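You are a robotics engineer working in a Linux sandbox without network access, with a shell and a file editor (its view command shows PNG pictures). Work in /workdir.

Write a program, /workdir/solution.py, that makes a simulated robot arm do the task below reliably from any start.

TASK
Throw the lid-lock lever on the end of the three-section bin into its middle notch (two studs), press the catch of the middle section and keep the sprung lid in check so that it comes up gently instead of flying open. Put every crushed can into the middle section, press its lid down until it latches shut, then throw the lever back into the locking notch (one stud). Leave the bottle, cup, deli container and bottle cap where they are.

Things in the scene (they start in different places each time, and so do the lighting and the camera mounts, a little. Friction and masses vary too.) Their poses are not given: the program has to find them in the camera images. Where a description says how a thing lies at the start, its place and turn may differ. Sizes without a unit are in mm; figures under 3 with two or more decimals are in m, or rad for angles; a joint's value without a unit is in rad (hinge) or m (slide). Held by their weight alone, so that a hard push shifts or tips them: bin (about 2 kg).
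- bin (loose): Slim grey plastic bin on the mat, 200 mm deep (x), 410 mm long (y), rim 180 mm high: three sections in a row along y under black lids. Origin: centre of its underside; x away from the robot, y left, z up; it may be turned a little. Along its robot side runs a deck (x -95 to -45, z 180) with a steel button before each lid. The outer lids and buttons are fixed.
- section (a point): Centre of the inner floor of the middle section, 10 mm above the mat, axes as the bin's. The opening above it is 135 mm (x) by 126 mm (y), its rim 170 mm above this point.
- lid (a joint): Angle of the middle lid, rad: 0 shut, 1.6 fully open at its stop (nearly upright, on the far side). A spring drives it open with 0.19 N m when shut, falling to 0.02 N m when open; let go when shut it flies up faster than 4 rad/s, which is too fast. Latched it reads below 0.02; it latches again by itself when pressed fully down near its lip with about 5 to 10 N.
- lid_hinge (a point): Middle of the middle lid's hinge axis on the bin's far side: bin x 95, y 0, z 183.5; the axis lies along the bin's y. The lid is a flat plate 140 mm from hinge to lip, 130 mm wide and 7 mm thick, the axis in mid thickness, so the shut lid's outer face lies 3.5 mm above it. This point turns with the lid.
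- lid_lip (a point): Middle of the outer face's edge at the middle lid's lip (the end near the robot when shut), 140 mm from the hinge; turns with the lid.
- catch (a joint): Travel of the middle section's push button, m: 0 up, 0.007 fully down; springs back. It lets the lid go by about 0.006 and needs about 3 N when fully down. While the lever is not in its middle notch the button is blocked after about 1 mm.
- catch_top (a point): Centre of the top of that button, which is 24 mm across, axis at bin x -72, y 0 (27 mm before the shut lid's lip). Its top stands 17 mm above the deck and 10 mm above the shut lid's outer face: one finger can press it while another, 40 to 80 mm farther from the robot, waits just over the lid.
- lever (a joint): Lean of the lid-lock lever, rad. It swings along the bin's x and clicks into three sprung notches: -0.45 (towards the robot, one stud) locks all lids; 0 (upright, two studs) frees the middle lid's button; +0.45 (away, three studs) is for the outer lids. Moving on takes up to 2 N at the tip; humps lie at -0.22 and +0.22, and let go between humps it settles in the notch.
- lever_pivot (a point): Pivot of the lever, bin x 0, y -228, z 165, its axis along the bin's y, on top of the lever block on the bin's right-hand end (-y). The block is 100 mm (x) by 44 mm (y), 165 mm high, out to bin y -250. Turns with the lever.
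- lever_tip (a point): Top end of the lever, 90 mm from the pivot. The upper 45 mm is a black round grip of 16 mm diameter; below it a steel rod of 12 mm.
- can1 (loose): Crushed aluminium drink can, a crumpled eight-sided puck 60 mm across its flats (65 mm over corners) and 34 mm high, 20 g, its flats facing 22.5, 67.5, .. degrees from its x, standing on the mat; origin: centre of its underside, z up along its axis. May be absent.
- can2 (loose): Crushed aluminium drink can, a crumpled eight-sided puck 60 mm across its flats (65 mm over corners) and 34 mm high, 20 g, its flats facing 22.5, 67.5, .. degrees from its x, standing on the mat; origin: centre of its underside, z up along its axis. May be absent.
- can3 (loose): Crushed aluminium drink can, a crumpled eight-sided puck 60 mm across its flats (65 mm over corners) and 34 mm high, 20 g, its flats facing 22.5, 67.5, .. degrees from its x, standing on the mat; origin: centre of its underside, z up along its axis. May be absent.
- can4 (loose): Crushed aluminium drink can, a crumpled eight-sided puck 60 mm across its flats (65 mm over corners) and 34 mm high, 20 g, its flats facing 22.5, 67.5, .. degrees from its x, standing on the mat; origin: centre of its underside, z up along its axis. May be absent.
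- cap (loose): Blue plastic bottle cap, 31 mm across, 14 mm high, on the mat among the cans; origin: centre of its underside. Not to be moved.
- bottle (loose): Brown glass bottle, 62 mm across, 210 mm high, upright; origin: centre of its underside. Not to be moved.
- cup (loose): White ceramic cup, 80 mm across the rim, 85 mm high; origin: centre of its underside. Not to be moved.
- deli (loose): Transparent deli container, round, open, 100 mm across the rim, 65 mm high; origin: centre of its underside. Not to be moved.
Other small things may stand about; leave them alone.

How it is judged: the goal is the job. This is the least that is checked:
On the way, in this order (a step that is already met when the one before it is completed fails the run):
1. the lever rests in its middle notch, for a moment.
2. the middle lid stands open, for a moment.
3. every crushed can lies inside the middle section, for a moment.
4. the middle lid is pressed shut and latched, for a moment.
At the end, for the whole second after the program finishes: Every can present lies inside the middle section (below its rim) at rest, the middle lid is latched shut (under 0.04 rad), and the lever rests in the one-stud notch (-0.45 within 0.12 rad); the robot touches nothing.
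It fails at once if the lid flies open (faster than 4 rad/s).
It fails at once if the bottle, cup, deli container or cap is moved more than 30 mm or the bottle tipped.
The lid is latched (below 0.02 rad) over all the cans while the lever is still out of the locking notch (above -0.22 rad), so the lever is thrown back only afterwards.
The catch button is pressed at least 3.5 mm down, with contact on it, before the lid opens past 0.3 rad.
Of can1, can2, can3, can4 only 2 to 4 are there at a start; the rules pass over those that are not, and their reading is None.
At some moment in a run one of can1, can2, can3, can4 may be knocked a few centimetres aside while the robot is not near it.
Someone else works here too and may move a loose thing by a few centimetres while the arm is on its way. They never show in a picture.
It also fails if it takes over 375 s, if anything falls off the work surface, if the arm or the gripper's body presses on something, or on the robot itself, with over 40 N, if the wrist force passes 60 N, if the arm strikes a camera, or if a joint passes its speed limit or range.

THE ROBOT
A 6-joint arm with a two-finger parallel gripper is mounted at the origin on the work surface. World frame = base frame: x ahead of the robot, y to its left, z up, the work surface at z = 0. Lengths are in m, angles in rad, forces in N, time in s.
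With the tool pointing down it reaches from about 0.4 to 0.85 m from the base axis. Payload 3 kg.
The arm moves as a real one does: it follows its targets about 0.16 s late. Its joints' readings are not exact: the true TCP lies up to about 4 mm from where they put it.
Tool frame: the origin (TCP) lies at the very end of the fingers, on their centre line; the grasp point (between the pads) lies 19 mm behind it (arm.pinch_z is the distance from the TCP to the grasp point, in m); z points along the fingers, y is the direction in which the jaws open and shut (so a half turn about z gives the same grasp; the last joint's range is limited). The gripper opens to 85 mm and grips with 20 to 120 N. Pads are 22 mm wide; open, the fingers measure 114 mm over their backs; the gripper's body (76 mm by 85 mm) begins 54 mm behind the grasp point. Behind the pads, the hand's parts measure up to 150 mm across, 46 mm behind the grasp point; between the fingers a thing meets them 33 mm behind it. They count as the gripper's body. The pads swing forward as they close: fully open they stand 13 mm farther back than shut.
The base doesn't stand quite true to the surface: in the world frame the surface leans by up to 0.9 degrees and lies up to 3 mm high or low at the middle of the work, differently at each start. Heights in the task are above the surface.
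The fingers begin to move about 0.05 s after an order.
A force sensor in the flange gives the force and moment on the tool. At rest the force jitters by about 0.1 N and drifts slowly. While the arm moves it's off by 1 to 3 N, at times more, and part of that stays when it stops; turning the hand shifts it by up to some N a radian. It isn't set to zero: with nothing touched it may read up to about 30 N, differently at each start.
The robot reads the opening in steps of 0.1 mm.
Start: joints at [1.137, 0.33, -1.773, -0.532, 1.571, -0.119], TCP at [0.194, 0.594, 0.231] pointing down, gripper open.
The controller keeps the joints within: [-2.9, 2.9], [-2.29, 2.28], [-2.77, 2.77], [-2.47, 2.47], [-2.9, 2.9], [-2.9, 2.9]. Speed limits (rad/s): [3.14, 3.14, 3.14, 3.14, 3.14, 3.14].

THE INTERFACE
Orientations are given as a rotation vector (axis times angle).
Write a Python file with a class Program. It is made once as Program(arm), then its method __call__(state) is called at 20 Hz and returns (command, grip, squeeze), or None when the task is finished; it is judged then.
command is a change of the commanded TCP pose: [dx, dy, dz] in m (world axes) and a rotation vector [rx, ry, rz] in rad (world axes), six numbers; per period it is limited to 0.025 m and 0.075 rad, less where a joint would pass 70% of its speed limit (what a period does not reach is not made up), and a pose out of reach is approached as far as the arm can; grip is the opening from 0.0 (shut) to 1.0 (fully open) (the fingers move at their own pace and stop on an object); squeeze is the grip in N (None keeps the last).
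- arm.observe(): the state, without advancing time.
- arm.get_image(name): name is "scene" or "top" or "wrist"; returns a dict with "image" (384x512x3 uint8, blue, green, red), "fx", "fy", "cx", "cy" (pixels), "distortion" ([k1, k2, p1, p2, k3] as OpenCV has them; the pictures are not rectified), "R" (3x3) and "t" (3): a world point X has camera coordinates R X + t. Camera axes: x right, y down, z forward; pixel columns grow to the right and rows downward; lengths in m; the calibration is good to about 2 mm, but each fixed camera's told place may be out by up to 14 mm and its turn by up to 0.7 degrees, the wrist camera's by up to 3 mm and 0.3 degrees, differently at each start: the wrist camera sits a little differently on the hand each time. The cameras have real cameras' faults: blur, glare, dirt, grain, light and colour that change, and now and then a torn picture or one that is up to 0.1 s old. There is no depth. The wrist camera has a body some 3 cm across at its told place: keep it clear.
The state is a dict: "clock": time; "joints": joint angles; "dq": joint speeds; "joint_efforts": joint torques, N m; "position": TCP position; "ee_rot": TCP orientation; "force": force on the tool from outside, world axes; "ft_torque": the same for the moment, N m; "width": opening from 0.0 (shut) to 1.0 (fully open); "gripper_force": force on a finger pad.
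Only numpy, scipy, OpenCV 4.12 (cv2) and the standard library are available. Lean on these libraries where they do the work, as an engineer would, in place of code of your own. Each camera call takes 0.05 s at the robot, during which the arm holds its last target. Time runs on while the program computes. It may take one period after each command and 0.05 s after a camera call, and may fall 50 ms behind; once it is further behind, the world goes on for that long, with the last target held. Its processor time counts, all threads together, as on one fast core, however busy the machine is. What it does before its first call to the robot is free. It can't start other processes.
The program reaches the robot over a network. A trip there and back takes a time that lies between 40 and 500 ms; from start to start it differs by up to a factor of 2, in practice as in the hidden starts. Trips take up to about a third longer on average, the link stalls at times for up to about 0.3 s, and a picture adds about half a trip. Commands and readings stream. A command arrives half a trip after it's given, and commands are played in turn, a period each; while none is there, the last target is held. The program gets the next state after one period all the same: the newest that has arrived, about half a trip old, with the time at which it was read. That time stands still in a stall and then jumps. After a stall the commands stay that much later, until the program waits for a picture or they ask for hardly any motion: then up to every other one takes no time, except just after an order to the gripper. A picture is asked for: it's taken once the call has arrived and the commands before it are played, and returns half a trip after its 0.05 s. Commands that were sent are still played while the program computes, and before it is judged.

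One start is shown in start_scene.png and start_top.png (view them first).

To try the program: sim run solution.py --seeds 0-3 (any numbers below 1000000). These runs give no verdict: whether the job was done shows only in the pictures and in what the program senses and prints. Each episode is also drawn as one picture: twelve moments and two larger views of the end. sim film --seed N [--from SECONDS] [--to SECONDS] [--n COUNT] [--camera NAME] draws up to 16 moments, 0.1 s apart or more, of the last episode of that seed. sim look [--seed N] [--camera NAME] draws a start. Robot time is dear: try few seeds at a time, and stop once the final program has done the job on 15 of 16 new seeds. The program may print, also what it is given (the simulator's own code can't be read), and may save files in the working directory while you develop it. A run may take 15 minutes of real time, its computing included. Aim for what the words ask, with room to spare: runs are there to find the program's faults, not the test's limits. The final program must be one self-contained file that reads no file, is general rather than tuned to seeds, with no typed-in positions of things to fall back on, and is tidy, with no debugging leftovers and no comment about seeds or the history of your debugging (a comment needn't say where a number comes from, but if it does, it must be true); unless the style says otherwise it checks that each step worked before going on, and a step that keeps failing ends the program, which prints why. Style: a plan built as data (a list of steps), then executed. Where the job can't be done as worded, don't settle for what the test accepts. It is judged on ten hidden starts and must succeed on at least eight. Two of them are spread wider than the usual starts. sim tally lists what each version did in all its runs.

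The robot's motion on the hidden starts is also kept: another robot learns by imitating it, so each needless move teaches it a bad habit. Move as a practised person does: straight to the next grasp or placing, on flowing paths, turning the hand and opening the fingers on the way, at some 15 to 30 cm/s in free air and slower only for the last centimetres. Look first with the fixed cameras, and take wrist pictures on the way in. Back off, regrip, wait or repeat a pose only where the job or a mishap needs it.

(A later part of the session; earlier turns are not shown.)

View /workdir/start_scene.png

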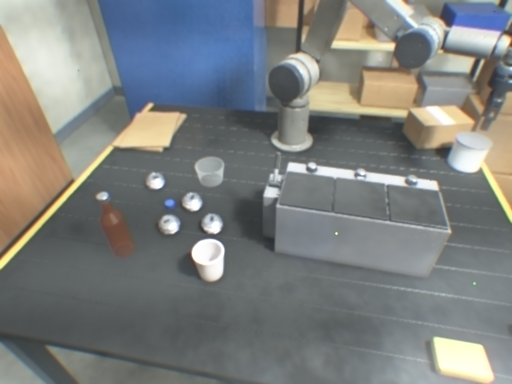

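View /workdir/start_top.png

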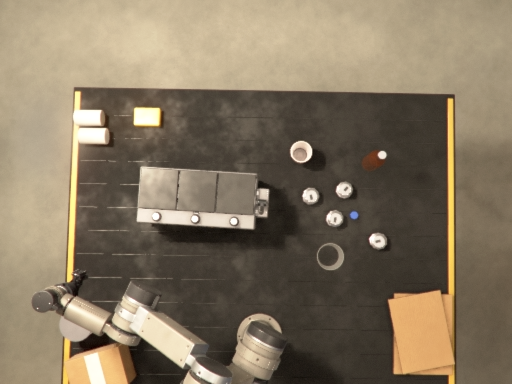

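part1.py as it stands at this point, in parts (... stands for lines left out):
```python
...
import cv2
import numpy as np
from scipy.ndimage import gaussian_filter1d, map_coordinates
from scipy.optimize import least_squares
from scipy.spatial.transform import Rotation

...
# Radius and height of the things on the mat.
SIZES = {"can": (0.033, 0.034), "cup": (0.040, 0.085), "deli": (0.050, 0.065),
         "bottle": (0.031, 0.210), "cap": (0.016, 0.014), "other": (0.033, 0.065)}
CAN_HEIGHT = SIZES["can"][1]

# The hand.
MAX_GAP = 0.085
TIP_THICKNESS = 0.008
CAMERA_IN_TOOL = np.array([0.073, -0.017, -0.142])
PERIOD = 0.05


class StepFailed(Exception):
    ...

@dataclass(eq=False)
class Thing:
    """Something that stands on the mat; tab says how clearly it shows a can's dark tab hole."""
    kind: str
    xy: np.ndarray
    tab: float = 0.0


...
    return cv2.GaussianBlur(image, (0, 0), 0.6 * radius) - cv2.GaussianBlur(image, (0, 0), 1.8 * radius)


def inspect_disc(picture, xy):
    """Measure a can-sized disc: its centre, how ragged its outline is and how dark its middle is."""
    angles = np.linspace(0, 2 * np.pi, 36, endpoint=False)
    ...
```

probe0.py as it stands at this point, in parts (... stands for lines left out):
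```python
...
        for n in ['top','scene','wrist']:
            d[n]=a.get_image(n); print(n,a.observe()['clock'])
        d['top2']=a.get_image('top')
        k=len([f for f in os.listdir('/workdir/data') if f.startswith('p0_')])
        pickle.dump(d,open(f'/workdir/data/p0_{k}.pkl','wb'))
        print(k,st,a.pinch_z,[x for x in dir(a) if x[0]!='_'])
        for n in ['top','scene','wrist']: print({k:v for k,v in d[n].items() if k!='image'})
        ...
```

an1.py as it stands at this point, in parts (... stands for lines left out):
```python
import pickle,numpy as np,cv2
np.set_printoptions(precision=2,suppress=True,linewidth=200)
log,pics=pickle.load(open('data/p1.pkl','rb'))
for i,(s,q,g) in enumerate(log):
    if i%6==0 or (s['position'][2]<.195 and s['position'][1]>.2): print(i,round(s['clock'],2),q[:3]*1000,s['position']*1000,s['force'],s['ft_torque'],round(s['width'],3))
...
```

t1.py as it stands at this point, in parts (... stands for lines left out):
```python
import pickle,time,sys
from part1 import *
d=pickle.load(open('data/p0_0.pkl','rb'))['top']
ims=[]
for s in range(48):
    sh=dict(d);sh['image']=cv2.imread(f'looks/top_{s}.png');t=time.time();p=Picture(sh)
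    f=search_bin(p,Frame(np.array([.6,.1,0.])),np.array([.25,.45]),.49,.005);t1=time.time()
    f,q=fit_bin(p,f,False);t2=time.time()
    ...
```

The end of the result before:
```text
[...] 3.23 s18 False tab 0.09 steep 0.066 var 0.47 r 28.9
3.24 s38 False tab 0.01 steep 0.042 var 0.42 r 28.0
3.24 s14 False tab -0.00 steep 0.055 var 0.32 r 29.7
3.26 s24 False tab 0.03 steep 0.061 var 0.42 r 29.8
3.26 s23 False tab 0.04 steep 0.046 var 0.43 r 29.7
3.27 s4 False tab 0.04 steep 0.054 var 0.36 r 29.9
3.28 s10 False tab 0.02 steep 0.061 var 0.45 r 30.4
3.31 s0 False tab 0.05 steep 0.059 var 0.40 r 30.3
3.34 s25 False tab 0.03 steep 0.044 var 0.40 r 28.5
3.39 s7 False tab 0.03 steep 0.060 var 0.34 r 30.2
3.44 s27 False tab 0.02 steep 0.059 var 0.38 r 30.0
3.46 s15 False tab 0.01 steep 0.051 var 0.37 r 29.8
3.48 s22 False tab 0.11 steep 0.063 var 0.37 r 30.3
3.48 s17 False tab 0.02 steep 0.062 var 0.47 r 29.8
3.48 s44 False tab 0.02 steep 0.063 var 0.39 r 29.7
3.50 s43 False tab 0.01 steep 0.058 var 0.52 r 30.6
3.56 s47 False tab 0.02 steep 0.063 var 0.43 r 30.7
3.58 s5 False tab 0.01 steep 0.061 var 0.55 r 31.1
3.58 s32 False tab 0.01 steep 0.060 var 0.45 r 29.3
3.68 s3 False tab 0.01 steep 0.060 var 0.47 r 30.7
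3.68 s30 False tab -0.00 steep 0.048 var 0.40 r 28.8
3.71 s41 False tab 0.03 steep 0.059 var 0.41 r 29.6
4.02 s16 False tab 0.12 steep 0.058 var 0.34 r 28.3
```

```bash
cd /workdir; python3 - <<'E'
s=open('part1.py').read()
a=s.index('def inspect_disc'); 
s=s[:a]+'''def can_likeness(picture, xy):
    """Raggedness of a disc's outline plus darkness of its middle: over 1 for a can, less for smooth things."""
    angles = np.linspace(0, 2 * np.pi, 36, endpoint=False)
    radii = np.arange(0.0, 0.048, 0.0005)
    spokes = np.column_stack([np.cos(angles), np.sin(angles), np.zeros(36)])
    basis = spokes + [0, 0, 1]
    centre = np.array([*xy, CAN_HEIGHT / 2])
    outer = (radii > 0.022) & (radii < 0.040)
    for _ in range(2):
        grey, _ = picture.sample(centre + spokes[:, None] * radii[:, None])
        edge = radii[outer][gaussian_filter1d(grey, 2.0, axis=1, order=1)[:, outer].argmin(1)]
        circle = np.linalg.lstsq(basis, edge, rcond=None)[0]
        centre[:2] += circle[:2]
    face = np.percentile(grey[:, (radii > 0.014) & (radii < 0.021)], 60)
    contrast = face - np.median(grey[:, radii > 0.040])
    if contrast < 25:
        return 0.0
    return 1000 * np.mean(np.abs(basis @ circle - edge)) + (face - grey[:, radii < 0.012].min()) / contrast


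def survey(picture, bin_frame):
    """The things on the mat within the arm's reach, from the top camera."""
    view = PlanView(picture, Frame(), (0.18, -0.70), (0.96, 0.60), CAN_HEIGHT, 0.0035)
    edges = view.edges(blur=0.003)
    x, y = view.points[..., 0], view.points[..., 1]
    on_bin = np.abs(bin_frame.to_local(picture.at_height(view.points, RIM_Z)))
    free = view.clear & (np.hypot(x, y) > 0.28) & (np.hypot(x, y) < 0.95)
    free &= (on_bin[..., 0] > 0.100) | (on_bin[..., 1] > 0.205)
    free &= (on_bin[..., 0] > 0.050) | (on_bin[..., 1] > 0.250)
    things = []

    def take(kind, score, least, z):
        cell = peak(score * free)
        if score[cell] < least:
            return False
        things.append(Thing(kind, picture.at_height(view.points[cell], z)[:2]))
        free[np.hypot(x - x[cell], y - y[cell]) < SIZES[kind][0] + 0.015] = False
        return True

    blue, green, red = cv2.split(view.resample(picture.colour).astype(np.float32))
    take("bottle", spot_score(red - 1.5 * green + 0.5 * blue, 0.03 / view.step), 4.0, 0.08)
    take("cap", spot_score(blue - red, 0.015 / view.step), 15.0, SIZES["cap"][1])
    take("cup", disc_score(view, edges, 0.043), 0.8, SIZES["cup"][1])
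    take("deli", disc_score(view, edges, 0.055) - 0.5 * disc_score(view, edges, 0.046), 0.5, SIZES["deli"][1])
    discs = np.maximum(disc_score(view, edges, 0.028), disc_score(view, edges, 0.032))
    while take("other", discs, 0.8, CAN_HEIGHT / 2):
        things[-1].likeness = can_likeness(picture, things[-1].xy)
        if things[-1].likeness > MAY_BE_CAN:
            things[-1].kind = "can"
    return things


def find_can(picture, xy, others):
    """The can-sized disc near xy in a wrist picture: its centre, its tab's heading and how clear the tab is."""
    view = PlanView(picture, Frame(np.array([*xy, 0.0])), (-0.11, -0.11), (0.11, 0.11), CAN_HEIGHT / 2, 0.0015)
    edges = view.edges(blur=0.0015)
    score = sum(disc_score(view, edges, radius) for radius in (0.030, 0.032, 0.034)) / 3
    offset = np.linalg.norm(view.points[..., :2] - xy, axis=2)
    allowed = offset < 0.07
    for other in others:
        allowed &= np.linalg.norm(view.points[..., :2] - other.xy, axis=2) > 0.025
    cell = peak(score * allowed)
    if score[cell] < 0.25:
        return None
    centre = view.points[cell][:2]

    face = PlanView(picture, Frame(np.array([*centre, 0.0])), (-0.024, -0.024), (0.024, 0.024), CAN_HEIGHT, 0.0006)
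    cells = np.arange(-24, 25) * face.step
    x, y = np.meshgrid(cells, cells, indexing="ij")
    headings = np.linspace(0, np.pi, 36, endpoint=False)
    matches = []
    for heading in headings:
        along, across = x * np.cos(heading) + y * np.sin(heading), y * np.cos(heading) - x * np.sin(heading)
        outside = np.maximum(np.abs(along) - TAB_SIZE[0] / 2, np.abs(across) - TAB_SIZE[1] / 2)
        template = np.clip(outside / 0.001, -1, 1).astype(np.float32)
        matches.append(cv2.matchTemplate(face.grey, template, cv2.TM_CCOEFF_NORMED).max())
    return centre, headings[np.argmax(matches)], max(matches)


# ---------------------------------------------------------------- keeping clear

def box_corners(x, y, z):
    return np.array([[a, b, c] for a in x for b in y for c in z])


def finger_parts(gap):
    """Corners of the convex parts of both fingers, in the tool frame."""
    tip, face = -tip_setback(gap), gap / 2
    pad = box_corners((-0.011, 0.011), (face, face + TIP_THICKNESS), (tip, tip - 0.038))
    back = box_corners((-0.011, 0.011), (face, face + 0.0145), (tip - 0.018, tip - 0.038))
    link = np.vstack([box_corners((-0.014, 0.014), (face, face + 0.020), (tip - 0.038,)),
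                      box_corners((-0.020, 0.020), (face - 0.012, face + 0.033), (-0.065,))])
    knuckle = np.vstack([link[4:], box_corners((-0.020, 0.020), (0.0, 0.068), (-0.110,))])
    return [part * [1, side, 1] for side in (-1, 1) for part in (pad, back, link, knuckle)]


def hand_silhouette(gap, position, rotation):
    """Convex parts, in the world, that cover what the hand hides from the wrist camera."""
    palm = box_corners((-0.020, 0.020), (-0.045, 0.045), (-0.078, -0.110))
    margin = box_corners(*[(-0.003, 0.003)] * 3)
    return [(part[:, None] + margin).reshape(-1, 3) @ rotation.T + position for part in finger_parts(gap) + [palm]]


def hand_points(gap, holding):
    """Points on the hand, its camera and the can it may hold, in the tool frame."""
    angles = np.linspace(0, 2 * np.pi, 12, endpoint=False)

    def ring(radius, z):
        return np.column_stack([radius * np.cos(angles), radius * np.sin(angles), np.full(12, z)])

    parts = finger_parts(gap)
    parts += [(part[:4] + part[4:]) / 2 for part in parts]
    parts += [ring(0.043, z) for z in (-0.073, -0.105, -0.14, -0.18, -0.22)]
    parts += [CAMERA_IN_TOOL + ring(0.020, z) for z in (-0.018, 0.018)]
    if holding:
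        parts.append(ring(SIZES["can"][0], GRASP_Z))
    return np.unique(np.vstack(parts), axis=0)


class Obstacles:
    """The bin as boxes and the things on the mat as cylinders."""

    def __init__(self, bin_frame, lid_open, things):
        boxes = [((-0.100, 0.063, 0), (0.100, 0.205, LID_Z)), ((-0.100, -0.205, 0), (0.100, -0.063, LID_Z)),
                 ((-0.100, -0.205, 0), (-0.045, 0.205, RIM_Z)), ((0.090, -0.205, 0), (0.100, 0.205, LID_Z)),
                 ((-0.085, -0.150, 0), (-0.059, 0.150, BUTTON[2])), ((-0.050, -0.250, 0), (0.050, -0.205, 0.175)),
                 ((-0.008, -0.236, 0), (0.008, -0.220, PIVOT[2] + LEVER_LENGTH))]
        if lid_open:
            boxes.append(((0.091, -LID_HALF_WIDTH, 0), (0.103, LID_HALF_WIDTH, HINGE[2] + LID_LENGTH)))
        else:
            boxes.append(((-0.045, -LID_HALF_WIDTH, 0), (0.095, LID_HALF_WIDTH, LID_Z)))
        self.frame, self.boxes, self.things = bin_frame, np.array(boxes, np.float32), things

    def clearance(self, poses, tool_points):
        """Least distance of the hand from any obstacle, for each pose."""
        rotations = np.array([hand_rotation(*pose[3:]).T for pose in poses])
        points = tool_points @ rotations + poses[:, None, :3]
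        local = np.moveaxis(self.frame.to_local(points), -1, 0).astype(np.float32)
        x, y, z = np.moveaxis(points, -1, 0).astype(np.float32)
        least = np.full(x.shape, np.inf, np.float32)

        def add(*outside):
            distance = np.sqrt(sum(np.maximum(d, 0) ** 2 for d in outside))
            np.minimum(least, distance + np.minimum(np.maximum.reduce(outside), 0), out=least)

        for low, high in self.boxes:
            add(*[np.maximum(low[i] - local[i], local[i] - high[i]) for i in range(3)])
        for thing in self.things:
            radius, height = SIZES[thing.kind]
            add(np.hypot(x - float(thing.xy[0]), y - float(thing.xy[1])) - radius, z - height)
        return least.min(1)


def backed_off(pose, distance):
    """The pose moved back along the fingers."""
    return pose - np.append(hand_rotation(*pose[3:])[:, 2] * distance, [0, 0])


def raised(pose, z):
    return np.array([pose[0], pose[1], z, pose[3], pose[4]])


def yaw_range(xy):
    """The headings that the last joint allows over this place."""
    base = np.arctan2(xy[1], xy[0]) - np.arcsin(WRIST_OFFSET / np.hypot(*xy))
    return base - 2.65, base + 2.65


def choose_grasp(xy, yaws, pitches, obstacles, cost_of_turning):
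    """The grasp on a can that keeps the hand clear with the least turning and leaning."""
    low, high = yaw_range(xy)
    grasps = []
    for yaw in [yaw for yaw in yaws if low < yaw < high]:
        for pitch in pitches:
            pinch = np.array([*xy, GRASP_Z + PINCH + 0.011 * abs(np.sin(pitch)), yaw, pitch])
            grasps.append(backed_off(pinch, -PINCH))
    poses = np.array([backed_off(grasp, back) for grasp in grasps for back in (0.0, 0.035, HOVER)])
    room = obstacles.clearance(poses, hand_points(CAN_GAP, False)).reshape(-1, 3).min(1)
    costs = [cost_of_turning(grasp[3]) + 2 * abs(grasp[4]) + 250 * max(0.0, 0.020 - gap) + 500 * max(0.0, 0.008 - gap)
             for grasp, gap in zip(grasps, room)]
    best = int(np.argmin(costs))
    return grasps[best], room[best]


# ---------------------------------------------------------------- paths

def path_length(poses):
    """Distance along a row of poses, with turning counted in."""
    return np.append(0.0, np.cumsum(np.linalg.norm(np.diff(poses, axis=0) * POSE_SCALE, axis=1)))


def round_path(corners, blend):
    """Closely spaced poses along straight legs whose corners are rounded over up to `blend`."""
    corners = np.asarray(corners, float)
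    legs = np.maximum(np.diff(path_length(corners)), 1e-9)
    usable = legs / 2
    usable[[0, -1]] = legs[[0, -1]]
    u = np.linspace(0, 1, 24)[:, None]
    pieces = [corners[:1]]
    for i in range(1, len(corners) - 1):
        before = corners[i] + (corners[i - 1] - corners[i]) * min(blend, usable[i - 1]) / legs[i - 1]
        after = corners[i] + (corners[i + 1] - corners[i]) * min(blend, usable[i]) / legs[i]
        pieces.append((1 - u) ** 2 * before + 2 * u * (1 - u) * corners[i] + u ** 2 * after)
    path = np.vstack(pieces + [corners[-1:]])
    along = path_length(path)
    return resample(path, along, np.linspace(0, along[-1], max(int(along[-1] / 0.002), 8)))


def resample(poses, at, wanted):
    return np.column_stack([np.interp(wanted, at, column) for column in poses.T])


def time_path(path, speed, last_speed=None):
    """One pose per period along a path, from rest to rest, slower in bends and over the last centimetres."""
    along = path_length(path)
    if along[-1] < 1e-4:
        return path[-1:]
    step = along[-1] / (len(path) - 1)
    bend = np.linalg.norm(np.gradient(np.gradient(path * POSE_SCALE, step, axis=0), step, axis=0), axis=1)
    limit = np.minimum(speed, np.sqrt(ACCELERATION / (gaussian_filter1d(bend, 1.0) + 1e-6)))
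    if last_speed:
        limit[along > along[-1] - 0.025] = last_speed
    limit[[0, -1]] = 0.0
    speeds = np.sqrt(np.min(limit ** 2 + 2 * ACCELERATION * np.abs(along[:, None] - along), axis=1))
    times = np.append(0.0, np.cumsum(2 * np.diff(along) / (speeds[1:] + speeds[:-1])))
    poses = resample(path, times, np.linspace(0, times[-1], int(np.ceil(times[-1] / PERIOD)) + 1))
    padded = np.vstack([poses[:1], poses, poses[-1:], poses[-1:]])
    return (padded[:-2] + 2 * padded[1:-1] + padded[2:]) / 4


def plan_route(start, goal, obstacles, tool_points):
    """The shortest arch from one pose to another that keeps clear: out along the fingers, across, and in."""
    def arch(out, back):
        return round_path([start, backed_off(start, out), backed_off(goal, back), goal], blend=0.12)

    def rises(z):
        return sorted({round(max(0.02, level - z), 3) for level in (0.15, 0.21, 0.26, 0.30, 0.35, 0.40)})

    def length(option):
        return path_length(np.array([start, backed_off(start, option[0]), backed_off(goal, option[1]), goal]))[-1]

    ends = obstacles.clearance(np.array([start, goal]), tool_points)
    best, least_shortfall = None, np.inf
    for option in sorted(((out, back) for out in rises(start[2]) for back in rises(goal[2])), key=length):
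        path = arch(*option)
        poses = path[::8]
        wanted = np.minimum(TRAVEL_ROOM, np.minimum(
            ends[0] + 0.15 * np.linalg.norm(poses[:, :2] - start[:2], axis=1),
            ends[1] + 0.15 * np.linalg.norm(poses[:, :2] - goal[:2], axis=1)) - 0.003)
        shortfall = np.max(wanted - obstacles.clearance(poses, tool_points))
        if shortfall <= 0:
            return path
        if shortfall < least_shortfall:
            best, least_shortfall = path, shortfall
    return best
'''
s=s.replace('''    """Something that stands on the mat; tab says how clearly it shows a can's dark tab hole."""
    kind: str
    xy: np.ndarray
    tab: float = 0.0''','''    """Something that stands on the mat."""
    kind: str
    xy: np.ndarray
    likeness: float = 0.0    # to a can, as the top camera sees it
    checked: bool = False    # its kind has been settled from close by''')
s=s.replace('''CAN_HEIGHT = SIZES["can"][1]
''','''CAN_HEIGHT = SIZES["can"][1]
TAB_SIZE = (0.020, 0.010)
MAY_BE_CAN, SURELY_CAN = 0.85, 1.3
''')
s=s.replace('''PERIOD = 0.05
''','''PINCH = 0.019            # from the TCP back to the grasp point
WRIST_OFFSET = 0.074     # sideways distance of the hand from the plane of the arm

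# How the job is done.
CAN_GAP, LID_GAP = 0.080, 0.046
SQUEEZE = 30.0
GRASP_Z = 0.0075         # TCP height when holding a standing can
HOVER = 0.075            # the last look at a can is taken this far short of the grasp
DROP_POINT = np.array([0.012, 0.0, 0.150])      # the can is let go just below the rim
DROP_YAWS = (0.73, 2.50)                        # across the opening, with the camera clear of the lid
ACROSS = np.pi / 2                              # heading in the bin's frame that puts the jaws along its x
LID_CONTACT = 0.118      # distance from the hinge at which a finger leads the lid
LEVER_CONTACT = 0.066    # height of the fingertips above the pivot when they push the lever
TRAVEL_ROOM = 0.025

# Motion.
PERIOD = 0.05
TRAVEL_SPEED, NEAR_SPEED, CONTACT_SPEED, ACCELERATION = 0.28, 0.15, 0.06, 0.7
POSE_SCALE = np.array([1, 1, 1, 0.21, 0.21])    # a radian of turning takes as long as 0.21 m of travel
BUMP_FORCE = 18.0
''')
s=s.replace("import least_squares","import least_squares, linear_sum_assignment")
open('part1.py','w').write(s)
E
cat > part2.py <<'E'


# ---------------------------------------------------------------- the job

@dataclass
class Step:
    name: str
    action: object              # a generator function that yields one hand pose per period
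    arguments: tuple = ()
    while_true: object = None   # if given, the step is repeated as long as this holds
    tries: int = 3


class Program:
    def __init__(self, arm):
        self.arm = arm
        self.state = self.pose = self.rotation = self.rest_force = self.job = None
        self.gap = MAX_GAP
        self.bin = None
        self.top_error = None       # the bin as the top camera saw it, and as it truly stood
        self.things = []
        self.lever = None
        self.lid_open = False
        self.holding = False

    def make_plan(self):
        return [
            Step("find the bin and the cans", self.look_over_table),
            Step("throw the lever into the middle notch", self.throw_lever, (FREE,)),
            Step("let the lid up gently", self.open_lid),
            Step("put a can into the middle section", self.put_can, while_true=self.cans, tries=4),
            Step("press the lid shut", self.shut_lid),
            Step("throw the lever into the locking notch", self.throw_lever, (LOCKED,)),
        ]

    def execute(self, plan):
        for step in plan:
            failures = 0
            while step.while_true is None or step.while_true():
                try:
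                    yield from step.action(*step.arguments)
                except StepFailed as reason:
                    failures += 1
                    if failures == step.tries:
                        print(f"Giving up: could not {step.name}: {reason}")
                        return
                    print(f"Trying again to {step.name}: {reason}")
                    continue
                if step.while_true is None:
                    break
                failures = 0
        print("Done: the cans are in, the lid is latched and the lever is in its locking notch.")

    def __call__(self, state):
        self.state = state
        if self.job is None:
            self.rotation = Rotation.from_rotvec(state["ee_rot"]).as_matrix()
            self.pose = np.array([*state["position"], np.arctan2(self.rotation[1, 0], self.rotation[0, 0]), 0.0])
            self.rest_force = np.array(state["force"])
            self.job = self.execute(self.make_plan())
        pose = next(self.job, None)
        if pose is None:
            return None
        rotation = hand_rotation(*pose[3:])
        command = np.append(pose[:3] - self.pose[:3], Rotation.from_matrix(rotation @ self.rotation.T).as_rotvec())
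        self.pose, self.rotation = np.array(pose), rotation
        return command, self.gap / MAX_GAP, SQUEEZE

    # ---- moving and feeling

    def force(self):
        return self.state["force"] - self.rest_force

    def measured_gap(self):
        return self.state["width"] * MAX_GAP

    def at_bin(self, point, yaw=ACROSS):
        return np.array([*self.bin.to_world(point), self.bin.yaw + yaw, 0.0])

    def obstacles(self, without=None):
        return Obstacles(self.bin, self.lid_open, [thing for thing in self.things if thing is not without])

    def wait(self, seconds):
        for _ in range(round(seconds / PERIOD)):
            yield self.pose

    def follow(self, path, speed, last_speed=None, leaving_contact=False):
        """Run along a path. On a bump, go back the way the hand came and fail; on losing the can, fail."""
        poses = time_path(path, speed, last_speed)
        for i, pose in enumerate(poses):
            if not leaving_contact and np.linalg.norm(self.force()) > BUMP_FORCE:
                yield from self.retrace(poses[:i + 1])
                raise StepFailed("the hand bumped into something")
            yield pose

    def retrace(self, poses):
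        hit = np.argmin(np.linalg.norm(poses[:, :3] - self.state["position"], axis=1))
        along = path_length(poses)
        goal = poses[np.searchsorted(along, along[hit] - 0.03)]
        yield from time_path(round_path([self.pose, poses[hit], goal], 0.01), TRAVEL_SPEED)
        yield from self.wait(1.0)

    def move(self, corners, speed, blend=0.03, **options):
        yield from self.follow(round_path([self.pose, *corners], blend), speed, **options)

    def route(self, goal):
        return plan_route(self.pose, goal, self.obstacles(), hand_points(self.gap, self.holding))

    def press(self, force, lowest):
        """Go down until the hand meets this force. Readings come late, so the target is kept near them."""
        while (felt := self.force()[2]) < force:
            if self.pose[2] < lowest:
                raise StepFailed("the hand met nothing to press on")
            lead = self.state["position"][2] - self.pose[2]
            speed = 0.006 if lead < np.clip((force - felt) / 1500, 0.002, 0.007) else 0.001
            yield raised(self.pose, self.pose[2] - speed * PERIOD)

    # ---- looking

    def picture(self, camera):
        shot = self.arm.get_image(camera)
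        self.state = self.arm.observe()
        if camera != "wrist":
            return Picture(shot)
        rotation = Rotation.from_rotvec(self.state["ee_rot"]).as_matrix()
        return Picture(shot, hand_silhouette(self.measured_gap(), self.state["position"], rotation))

    def look_at_bin(self):
        """Measure the bin's pose with the wrist camera; returns the picture."""
        yield from self.wait(0.2)
        for _ in range(3):
            picture = self.picture("wrist")
            frame, share = fit_bin(picture, self.bin, fit_height=True)
            if share < 0.7:
                frame = search_bin(picture, self.bin, reach=0.06, swing=0.14, step=0.003)
                frame, share = fit_bin(picture, frame, fit_height=True)
            if share > 0.5 and abs(frame.origin[2]) < 0.02:
                self.bin = frame
                return picture
        raise StepFailed("the wrist camera does not make out the bin")

    def look_from_top(self):
        """Bring the bin's place and the list of things up to date. The first call measures the camera's error."""
        for _ in range(3):
            picture = self.picture("top")
            if self.top_error:
                picture.correct(*self.top_error)
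            frame = search_bin(picture, self.bin, reach=0.06, swing=0.14, step=0.005)
            frame, share = fit_bin(picture, frame, fit_height=False)
            if share > 0.35:
                break
        else:
            raise StepFailed("the top camera does not make out the bin")
        if not self.top_error:
            self.top_error = (frame, self.bin)
            picture.correct(*self.top_error)
            for thing in self.things:
                thing.xy = self.bin.to_world(frame.to_local([*thing.xy, 0.0]))[:2]
        elif np.linalg.norm(frame.to_world(OUTLINE) - self.bin.to_world(OUTLINE), axis=1).max() > 0.007:
            self.bin = frame
        self.merge(survey(picture, self.bin))

    def merge(self, seen):
        """Match a new survey with the known things; those that the arm hides stay as they were."""
        def apart(old, new):
            alike = old.kind == new.kind or {old.kind, new.kind} == {"can", "other"}
            return min(np.linalg.norm(old.xy - new.xy), 0.08) if alike else 0.08

        distances = np.array([[apart(old, new) for new in seen] for old in self.things]).reshape(-1, len(seen) or 1)
        matched = []
        for i, j in zip(*linear_sum_assignment(distances)):
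            if distances[i, j] < 0.08:
                old, new = self.things[i], seen[j]
                matched.append(new)
                old.xy, old.likeness = new.xy, (old.likeness + new.likeness) / 2
                if old.kind in ("can", "other") and not old.checked:
                    old.kind = "can" if old.likeness > MAY_BE_CAN else "other"
        kinds = {thing.kind for thing in self.things} - {"can", "other"}
        self.things += [new for new in seen if new not in matched and new.kind not in kinds]

    def cans(self):
        return [thing for thing in self.things if thing.kind == "can"]

    # ---- the steps

    def look_over_table(self):
        picture = self.picture("top")
        middle_of_reach = Frame(np.array([0.6, 0.0, 0.0]))
        frame = search_bin(picture, middle_of_reach, reach=np.array([0.28, 0.55]), swing=0.56, step=0.007)
        self.bin, share = fit_bin(picture, frame, fit_height=False)
        if share < 0.5:
            raise StepFailed("the top camera does not make out the bin")
        self.things = survey(picture, self.bin)
        if not self.cans():
            raise StepFailed("the top camera shows no can")
        yield self.pose

    def over_lever(self, x):
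        return self.at_bin([x, PIVOT[1] + 0.013, PIVOT[2] + LEVER_LENGTH + 0.030])

    def throw_lever(self, notch):
        """Put a finger either side of the lever and push it over with one of them."""
        self.gap = LID_GAP
        if self.lever is None:
            yield from self.move([raised(self.pose, self.pose[2] + 0.05), self.over_lever(-0.030)], TRAVEL_SPEED, 0.3)
            picture = yield from self.look_at_bin()
            self.lever = lever_notch(picture, self.bin)
        if self.lever == notch:
            return
        direction = np.sign(notch - self.lever)
        lean = notch - 0.03 * direction
        reach = LEVER_CONTACT * np.tan(lean) if lean * direction > 0 else LEVER_LENGTH * np.sin(lean)
        start_x = 0.9 * LEVER_LENGTH * np.sin(self.lever)
        end_x = reach + direction * (LID_GAP / 2 - LEVER_RADIUS / np.cos(lean))
        z = PIVOT[2] + LEVER_CONTACT - tip_setback(LID_GAP)
        way_in = [self.at_bin([start_x, PIVOT[1], z]), self.at_bin([end_x, PIVOT[1], z])]
        if self.bin.to_local(self.pose[:3])[1] > PIVOT[1] + 0.08:
            yield from self.move([self.at_bin([start_x, PIVOT[1] + 0.08, z]), way_in[0]], TRAVEL_SPEED, 0.1)
            way_in = way_in[1:]
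        self.lever = None
        yield from self.move(way_in, NEAR_SPEED, blend=0.008, last_speed=CONTACT_SPEED)
        yield from self.wait(0.1)
        yield from self.move([self.over_lever(end_x - 0.004 * direction)], NEAR_SPEED)
        picture = yield from self.look_at_bin()
        self.lever = lever_notch(picture, self.bin)
        if self.lever != notch:
            raise StepFailed("the lever is not in its notch")

    def on_lid(self, angle, ahead, gap):
        """The hand pose that puts the fingertip edge `ahead` of the TCP on the lid's outer face."""
        c, s = np.cos(angle), np.sin(angle)
        contact = HINGE + LID_CONTACT * np.array([-c, 0, s]) + LID_HALF_THICKNESS * np.array([s, 0, c])
        return self.at_bin(contact - [ahead, 0, tip_setback(gap)])

    def open_lid(self):
        """Press the button with the near finger, then lead the lid up to its stop with the far one."""
        self.gap = LID_GAP
        touch = self.at_bin(BUTTON + [(LID_GAP + TIP_THICKNESS) / 2, 0, -tip_setback(LID_GAP)])
        yield from self.move([backed_off(touch, 0.05), backed_off(touch, 0.006)], TRAVEL_SPEED, 0.1,
                             last_speed=CONTACT_SPEED)
        yield from self.press(8.0, touch[2] - BUTTON_TRAVEL - 0.015)
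        arc = [self.on_lid(angle, LID_GAP / 2, LID_GAP) for angle in np.linspace(0.15, LID_STOP + 0.08, 12)]
        yield from self.move(arc, 0.10, leaving_contact=True)
        clear_z = HINGE[2] + LID_LENGTH + 0.022
        yield from self.move([raised(self.pose, clear_z + self.bin.origin[2]), self.at_bin([0.05, -0.05, clear_z])],
                             NEAR_SPEED, blend=0.015)
        self.gap = CAN_GAP
        picture = yield from self.look_at_bin()
        self.lid_open = lid_is_open(picture, self.bin)
        if not self.lid_open:
            raise StepFailed("the lid stayed shut")
        self.look_from_top()

    def drop_pose(self, from_yaw):
        """Where a can is let go, with the heading that needs the least turning."""
        poses = [self.at_bin(DROP_POINT, yaw) for yaw in DROP_YAWS]
        poses = [pose for pose in poses if pose[3] < yaw_range(pose[:2])[1]]
        return min(poses, key=lambda pose: abs(pose[3] - from_yaw))

    def turning(self, yaw):
        return abs(yaw - self.pose[3]) + abs(self.drop_pose(yaw)[3] - yaw)

    def put_can(self):
        self.gap, self.holding = CAN_GAP, False
        can = max(self.cans(), key=lambda can: (can.likeness > SURELY_CAN, -np.linalg.norm(can.xy - self.pose[:2])))
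        others = [thing for thing in self.things if thing is not can]
        obstacles = self.obstacles(without=can)
        yaws = self.pose[3] + np.pi / 12 * np.arange(-20, 16)
        grasp, _ = choose_grasp(can.xy, yaws, (0.0, -0.25, 0.25), obstacles, self.turning)
        yield from self.follow(self.route(backed_off(grasp, HOVER)), TRAVEL_SPEED)

        yield from self.wait(0.15)
        found = find_can(self.picture("wrist"), can.xy, others)
        self.rest_force = np.array(self.state["force"])
        if found is None:
            raise StepFailed("the can is not where it was seen")
        can.xy, tab_heading, tab_match = found
        can.checked = True
        if tab_match < 0.6 and can.likeness < SURELY_CAN:
            can.kind = "other"
            return
        flats = tab_heading + np.pi / 8 + np.pi / 4 * np.arange(-9, 5)
        grasp, room = choose_grasp(can.xy, flats, (0.0, -0.25, 0.25), obstacles,
                                   lambda yaw: 2 * abs(yaw - self.pose[3]))
        yield from self.move([backed_off(grasp, 0.04), grasp], NEAR_SPEED, last_speed=CONTACT_SPEED)
        self.gap = 0.0
        yield from self.wait(0.3)

        self.things.remove(can)
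        self.gap = 0.06
        self.holding = True
        route = self.route(self.drop_pose(self.pose[3]))
        self.gap = 0.0
        yield from self.follow(route, TRAVEL_SPEED, last_speed=CONTACT_SPEED * 1.5)
        print("held", self.measured_gap())
        yield from self.wait(0.1)
        self.gap, self.holding = CAN_GAP, False
        yield from self.wait(0.1)
        self.look_from_top()

    def shut_lid(self):
        """Draw the lid down with the shut fingers and press it home near its lip."""
        arc = [self.on_lid(angle, -TIP_THICKNESS, 0.0) for angle in np.linspace(LID_STOP, 0.07, 12)]
        behind = arc[0] + np.append(turn(self.bin.yaw) @ [0.028, 0, 0], [0, 0])
        clear_z = self.bin.origin[2] + HINGE[2] + LID_LENGTH + 0.025
        self.gap = 0.0
        yield from self.move([raised(self.pose, clear_z), raised(behind, clear_z), behind], TRAVEL_SPEED, blend=0.03)
        self.rest_force = np.array(self.state["force"])
        yield from self.move(arc, NEAR_SPEED, last_speed=CONTACT_SPEED)
        yield from self.press(12.0, self.pose[2] - 0.03)
        yield from self.move([self.on_lid(0.25, -TIP_THICKNESS, 0.0)], 0.10, leaving_contact=True)
        picture = yield from self.look_at_bin()
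        self.lid_open = False


def lever_notch(picture, frame, seq=[LOCKED, FREE, LOCKED]):
    return seq.pop(0)


def lid_is_open(picture, frame):
    return True
E
cat > devtail.py <<'E'


import pickle as _pk, os as _os, time as _tm, traceback as _tb
_Base = Program
class _Arm:
    def __init__(s, arm, own): s.a=arm; s.own=own; s.pinch_z=arm.pinch_z
    def observe(s): return s.a.observe()
    def get_image(s, n):
        p=s.a.get_image(n); o=s.own
        o._pics.append(dict(p,name=n,st=dict(s.a.observe()),bin=None if o.bin is None else (o.bin.origin.copy(),o.bin.yaw),where=o._where(),things=[(t.kind,t.xy.copy(),t.likeness) for t in o.things]))
        return p
class Program(_Base):
    def __init__(s, arm):
        s._log=[]; s._pics=[]; super().__init__(_Arm(arm,s))
    def _where(s):
        import sys
        f=sys._getframe(); n=[]
        while f: n.append(f.f_code.co_name); f=f.f_back
        return [x for x in n if hasattr(_Base,x) and x not in('picture','execute','__call__')]
    def __call__(s, st):
        t=_tm.process_time()
        try: r=super().__call__(st)
        except Exception: print(_tb.format_exc()); r=None
        g=s.job; n=[]
        while g is not None and hasattr(g,'gi_yieldfrom'): n.append(g.__name__); g=g.gi_yieldfrom
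        s._log.append((dict(st),s.pose.copy(),s.gap,'/'.join(n[1:]),s.rest_force.copy(),_tm.process_time()-t))
        if r is None:
            k=len([f for f in _os.listdir('/workdir/data') if f.startswith('r_')])
            _pk.dump((s._log,s._pics),open(f'/workdir/data/r_{k}.pkl','wb')); print('saved',k)
        return r
E
cat > build.sh <<'E'
cat part1.py part2.py > solution.py; cat solution.py devtail.py > dev.py
E
sh build.sh; cat > t3.py <<'E'
import pickle,time
from solution import *
np.set_printoptions(precision=4,suppress=True,linewidth=200)
log,pics=pickle.load(open('data/p1.pkl','rb'))
w=[p for p in pics if p['name']=='wrist'];ims=[]
for i,sh in enumerate(w):
    st=sh['st'];p=Picture(sh,hand_silhouette(st['width']*.085,st['position'],Rotation.from_rotvec(st['ee_rot']).as_matrix()))
    im=sh['image'].copy();im[p.clear==0,1]//=2;t=time.time()
    if i<5:
        f=search_bin(p,Frame(np.array([.56,.27,0]),.03),.06,.14,.003);t1=time.time();f,q=fit_bin(p,f,True);print(i,f,q,t1-t,time.time()-t1)
        for u in p.project(f.to_world(OUTLINE)): cv2.circle(im,(int(round(u[0])),int(round(u[1]))),1,(0,0,255))
    else:
        xy={5:(.45,-.19),6:(.45,-.19),7:(.45,-.19),8:(.375,0),9:(.63,-.07)}[i];r=find_can(p,np.array(xy),[]);print(i,r,time.time()-t)
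        for a in np.linspace(0,6.28,40): u=p.project(np.r_[r[0]+.032*np.array([np.cos(a),np.sin(a)]),.017]);cv2.circle(im,(int(u[0]),int(u[1])),1,(0,0,255))
    ims.append(im)
ims=ims[1:]
cv2.imwrite('m1.png',np.vstack([np.hstack(ims[i:i+3]) for i in range(0,9,3)]))
d=pickle.load(open('data/p0_0.pkl','rb'))['top']
for s in range(48):
    sh=dict(d);sh['image']=cv2.imread(f'looks/top_{s}.png');p=Picture(sh);t=time.time()
    f=search_bin(p,Frame(np.array([.6,0,0.])),np.array([.28,.55]),.56,.007);f,q=fit_bin(p,f,False);t1=time.time();th=survey(p,f);t2=time.time()
    P=Program(None);P.bin=f;P.things=th;P.lid_open=True;P.pose=P.at_bin(DROP_POINT,.73);o=[]
    for c in P.cans():
        t3=time.time();g,room=choose_grasp(c.xy,P.pose[3]+np.pi/12*np.arange(-20,16),(0,-.25,.25),P.obstacles(c),P.turning);t4=time.time();r=P.route(backed_off(g,HOVER))
        o.append('[%.1f y%d p%.2f r%d zmax%d]'%(c.likeness,np.degrees(g[3]),g[4],room*1000,r[:,2].max()*1000))
    print(s,'%.2f'%q,''.join(x.kind[:2] for x in th if x.kind not in('can','other')),['%.2f'%x.likeness for x in th if x.kind=='other'],*o,'t %.2f %.2f %.2f %.2f'%(t1-t,t2-t1,t4-t3,time.time()-t4))
E
python3 t3.py
```

View /workdir/m1.png

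```text
0 Frame(origin=array([0.5378, 0.2546, 0.0042]), yaw=np.float64(-0.011992888695949387)) 0.928 0.18935704231262207 0.029146432876586914
1 Frame(origin=array([0.5359, 0.2543, 0.001 ]), yaw=np.float64(-0.00599045837482577)) 0.8902439024390244 0.15995144844055176 0.02471184730529785
2 Frame(origin=array([0.535 , 0.2541, 0.0008]), yaw=np.float64(-0.008364150606743741)) 0.9261744966442953 0.13182902336120605 0.016282320022583008
3 Frame(origin=array([0.5372, 0.255 , 0.0027]), yaw=np.float64(-0.003007641229418439)) 0.898876404494382 0.14099669456481934 0.026195287704467773
4 Frame(origin=array([0.5376, 0.255 , 0.0022]), yaw=np.float64(-0.0036949499979222642)) 0.8035714285714286 0.1409745216369629 0.026309967041015625
5 (array([ 0.436, -0.201]), np.float64(2.8797932657906435), np.float32(0.9388997)) 0.16999340057373047
6 (array([ 0.451 , -0.2085]), np.float64(2.792526803190927), np.float32(0.92550254)) 0.1686079502105713
7 (array([ 0.4525, -0.2085]), np.float64(2.792526803190927), np.float32(0.9271848)) 0.17164850234985352
8 (array([ 0.3595, -0.0005]), np.float64(1.2217304763960306), np.float32(0.4678076)) 0.1676487922668457
9 (array([ 0.6145, -0.078 ]), np.float64(1.0471975511965976), np.float32(0.88029134)) 0.1700277328491211
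0 0.76 bocacude ['0.83'] [2.7 y46 p0.00 r53 zmax290] [3.2 y46 p-0.25 r28 zmax266] [2.8 y46 p0.00 r28 zmax289] [2.6 y91 p0.00 r20 zmax286] t 0.51 0.28 0.02 0.04
1 0.91 bocacude [] [2.0 y51 p0.00 r43 zmax293] [1.8 y51 p0.00 r20 zmax291] [2.0 y51 p0.00 r20 zmax325] [3.0 y51 p0.00 r52 zmax289] t 0.45 0.21 0.02 0.05
2 0.89 bocacude ['0.63'] [2.8 y25 p0.00 r22 zmax325] [3.7 y40 p0.00 r47 zmax290] t 0.45 0.23 0.02 0.06
3 0.95 bocacude ['0.55'] [4.0 y-7 p-0.25 r23 zmax280] [3.3 y37 p0.00 r41 zmax290] [3.2 y37 p-0.25 r23 zmax323] t 0.42 0.27 0.02 0.04
4 0.77 bocacude [] [2.5 y34 p0.00 r44 zmax317] [3.3 y34 p-0.25 r27 zmax284] [3.5 y34 p0.00 r57 zmax290] [3.2 y34 p0.00 r42 zmax291] t 0.40 0.21 0.01 0.04
5 0.83 bocacude ['0.69'] [2.4 y39 p0.00 r32 zmax248] [2.7 y39 p0.00 r46 zmax322] t 0.48 0.25 0.02 0.08
6 0.85 bocacude [] [2.5 y48 p-0.25 r31 zmax287] [1.6 y33 p0.00 r20 zmax293] [1.4 y48 p0.00 r59 zmax290] [2.2 y18 p-0.25 r25 zmax313] t 0.44 0.19 0.01 0.03
7 0.82 bocacude [] [2.6 y2 p-0.25 r21 zmax330] [2.2 y32 p0.00 r32 zmax292] t 0.48 0.28 0.01 0.05
8 0.82 bocacude ['0.78'] [2.4 y38 p0.00 r33 zmax289] [2.7 y8 p-0.25 r28 zmax291] [2.3 y38 p0.00 r30 zmax290] t 0.53 0.28 0.02 0.06
9 0.82 bocacude [] [1.2 y50 p0.00 r40 zmax277] [1.5 y50 p0.00 r47 zmax317] [1.6 y80 p0.00 r21 zmax327] t 0.58 0.27 0.02 0.08
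10 0.86 bocacude ['0.78'] [2.9 y34 p0.00 r56 zmax287] [2.5 y34 p0.00 r87 zmax319] [3.1 y34 p0.00 r50 zmax325] [3.0 y34 p0.00 r22 zmax278] t 0.57 0.28 0.02 0.05
11 0.91 bocacude [] [2.8 y38 p0.00 r25 zmax316] [2.7 y8 p-0.25 r19 zmax289] t 0.51 0.23 0.02 0.05
12 0.72 bocacude ['0.75'] [1.1 y21 p0.00 r23 zmax292] [1.4 y51 p0.25 r22 zmax369] t 0.40 0.29 0.03 0.13
13 0.89 bocacude [] [3.9 y44 p0.00 r20 zmax276] [3.5 y44 p0.00 r30 zmax318] t 0.54 0.24 0.03 0.06
14 0.79 bocacude [] [1.9 y79 p0.25 r24 zmax274] [2.0 y49 p0.00 r40 zmax210] t 0.52 0.23 0.02 0.02
15 0.91 bocacude [] [2.9 y33 p0.00 r87 zmax336] [2.2 y33 p0.00 r79 zmax289] t 0.53 0.20 0.01 0.03
16 0.92 bocacude [] [3.0 y52 p0.00 r53 zmax291] [3.1 y22 p-0.25 r25 zmax286] t 0.46 0.16 0.02 0.05
17 0.83 bocacude [] [2.3 y39 p0.00 r34 zmax285] [3.3 y39 p0.00 r67 zmax289] [4.0 y39 p0.00 r42 zmax292] t 0.51 0.24 0.02 0.07
18 0.89 bocacude [] [1.6 y44 p-0.25 r29 zmax290] [1.6 y44 p0.00 r23 zmax319] t 0.50 0.24 0.02 0.05
19 0.93 bocacude [] [3.5 y35 p0.00 r63 zmax321] [3.1 y35 p0.00 r66 zmax289] [2.6 y35 p0.00 r25 zmax323] t 0.51 0.25 0.02 0.07
20 0.88 bocacude [] [2.5 y44 p0.00 r29 zmax289] [3.5 y44 p0.00 r43 zmax321] [3.7 y44 p0.00 r48 zmax311] [2.6 y44 p0.00 r29 zmax324] t 0.52 0.25 0.02 0.07
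21 0.77 bocacude [] [1.7 y35 p0.25 r21 zmax347] [2.8 y35 p0.00 r57 zmax318] t 0.51 0.25 0.02 0.05
22 0.74 bocacude ['0.78'] [3.0 y50 p-0.25 r31 zmax266] [2.3 y50 p0.00 r38 zmax284] [2.4 y50 p0.00 r27 zmax290] t 0.54 0.24 0.02 0.06
23 0.92 bocacude ['0.69'] [2.2 y34 p0.00 r66 zmax319] [1.9 y34 p-0.25 r27 zmax325] [2.3 y34 p0.00 r56 zmax292] t 0.52 0.25 0.02 0.07
24 0.86 bocacude [] [2.9 y36 p0.00 r25 zmax288] [2.0 y36 p0.00 r34 zmax291] [3.3 y36 p0.00 r22 zmax291] [2.7 y36 p0.00 r39 zmax277] t 0.54 0.24 0.03 0.05
25 0.92 bocacude ['0.70'] [2.6 y45 p0.00 r27 zmax321] [2.9 y30 p0.00 r19 zmax284] [3.0 y45 p0.00 r80 zmax287] t 0.51 0.26 0.02 0.06
26 0.91 bocacude ['0.62'] [3.3 y45 p0.00 r29 zmax248] [2.4 y45 p0.00 r54 zmax289] t 0.50 0.24 0.02 0.06
27 0.95 bocacude ['0.71'] [2.5 y38 p0.00 r38 zmax289] [2.8 y38 p-0.25 r19 zmax276] [2.9 y23 p0.25 r28 zmax346] [2.3 y38 p0.00 r64 zmax291] t 0.40 0.19 0.02 0.07
28 0.92 bocacude [] [2.4 y34 p0.00 r58 zmax289] [2.2 y34 p-0.25 r26 zmax314] [3.2 y34 p0.00 r26 zmax291] t 0.51 0.25 0.02 0.06
29 0.81 bocacude [] [1.5 y23 p-0.25 r27 zmax313] [2.0 y38 p0.00 r15 zmax322] [2.9 y38 p0.00 r28 zmax291] t 0.52 0.25 0.02 0.07
30 0.77 bocacude ['0.79'] [3.2 y45 p0.00 r20 zmax291] [2.4 y45 p0.00 r20 zmax289] [2.5 y45 p0.00 r21 zmax282] t 0.47 0.19 0.03 0.05
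31 0.91 bocacude ['0.65'] [2.4 y40 p0.00 r40 zmax290] [2.4 y40 p-0.25 r24 zmax287] t 0.52 0.25 0.02 0.05
32 0.84 bocacude ['0.85'] [2.2 y51 p0.00 r27 zmax292] [2.8 y51 p0.00 r26 zmax287] [2.9 y51 p0.00 r37 zmax289] t 0.53 0.25 0.02 0.06
33 0.75 bocacude [] [2.7 y81 p0.00 r26 zmax326] [3.5 y36 p0.00 r21 zmax291] t 0.53 0.25 0.02 0.07
34 0.91 bocacude [] [2.2 y49 p0.00 r31 zmax292] [2.9 y49 p0.00 r44 zmax284] [3.1 y34 p0.25 r21 zmax320] [2.5 y49 p0.00 r49 zmax260] t 0.56 0.30 0.02 0.04
35 0.70 bocacude ['0.59'] [2.7 y37 p0.00 r46 zmax291] [2.0 y37 p0.00 r60 zmax322] [3.1 y37 p0.00 r27 zmax288] t 0.56 0.29 0.02 0.07
36 0.78 bocacude ['0.76'] [2.7 y55 p0.00 r13 zmax325] [2.9 y40 p0.00 r59 zmax285] [3.3 y40 p0.00 r35 zmax292] t 0.54 0.28 0.02 0.08
37 0.77 bocacude [] [3.4 y2 p0.25 r24 zmax320] [1.6 y47 p-0.25 r25 zmax284] [2.4 y17 p0.00 r20 zmax290] [2.8 y17 p0.00 r20 zmax291] t 0.58 0.28 0.03 0.07
38 0.87 bocacude [] [3.3 y43 p0.00 r30 zmax292] [2.8 y43 p0.00 r53 zmax290] [2.9 y43 p0.00 r61 zmax328] t 0.59 0.25 0.02 0.08
39 0.91 bocacude ['0.51'] [1.4 y44 p0.00 r20 zmax293] [1.6 y89 p0.00 r21 zmax286] t 0.54 0.27 0.02 0.05
40 0.92 bocacude [] [3.3 y48 p0.00 r65 zmax321] [2.7 y33 p0.25 r20 zmax322] [3.1 y48 p0.00 r56 zmax317] [3.3 y48 p0.00 r55 zmax293] t 0.52 0.26 0.02 0.08
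41 0.74 bocacude ['0.68'] [2.4 y48 p0.00 r21 zmax292] [2.7 y48 p0.00 r58 zmax286] t 0.56 0.23 0.02 0.05
42 0.74 bocacude [] [2.4 y49 p0.00 r22 zmax292] [2.6 y34 p0.25 r21 zmax321] t 0.50 0.25 0.02 0.06
43 0.77 bocacude [] [2.7 y47 p0.00 r26 zmax287] [2.9 y47 p0.00 r34 zmax283] [3.1 y47 p0.00 r23 zmax325] t 0.54 0.24 0.02 0.08
44 0.89 bocacude [] [2.5 y67 p0.00 r20 zmax334] [2.6 y52 p0.00 r18 zmax323] [2.6 y52 p0.00 r61 zmax285] [2.2 y52 p0.00 r61 zmax291] t 0.58 0.26 0.02 0.07
45 0.82 bocacude ['0.66'] [1.6 y48 p0.25 r25 zmax327] [2.0 y33 p0.25 r23 zmax284] t 0.54 0.26 0.02 0.06
46 0.91 bocacude ['0.73'] [2.8 y45 p0.00 r52 zmax288] [3.3 y45 p0.00 r65 zmax284] t 0.52 0.25 0.02 0.05
47 0.77 bocacude ['0.76'] [2.9 y36 p0.00 r48 zmax319] [3.8 y51 p0.25 r23 zmax324] [2.9 y36 p0.00 r21 zmax293] [2.8 y36 p0.00 r39 zmax289] t 0.53 0.27 0.02 0.07
```

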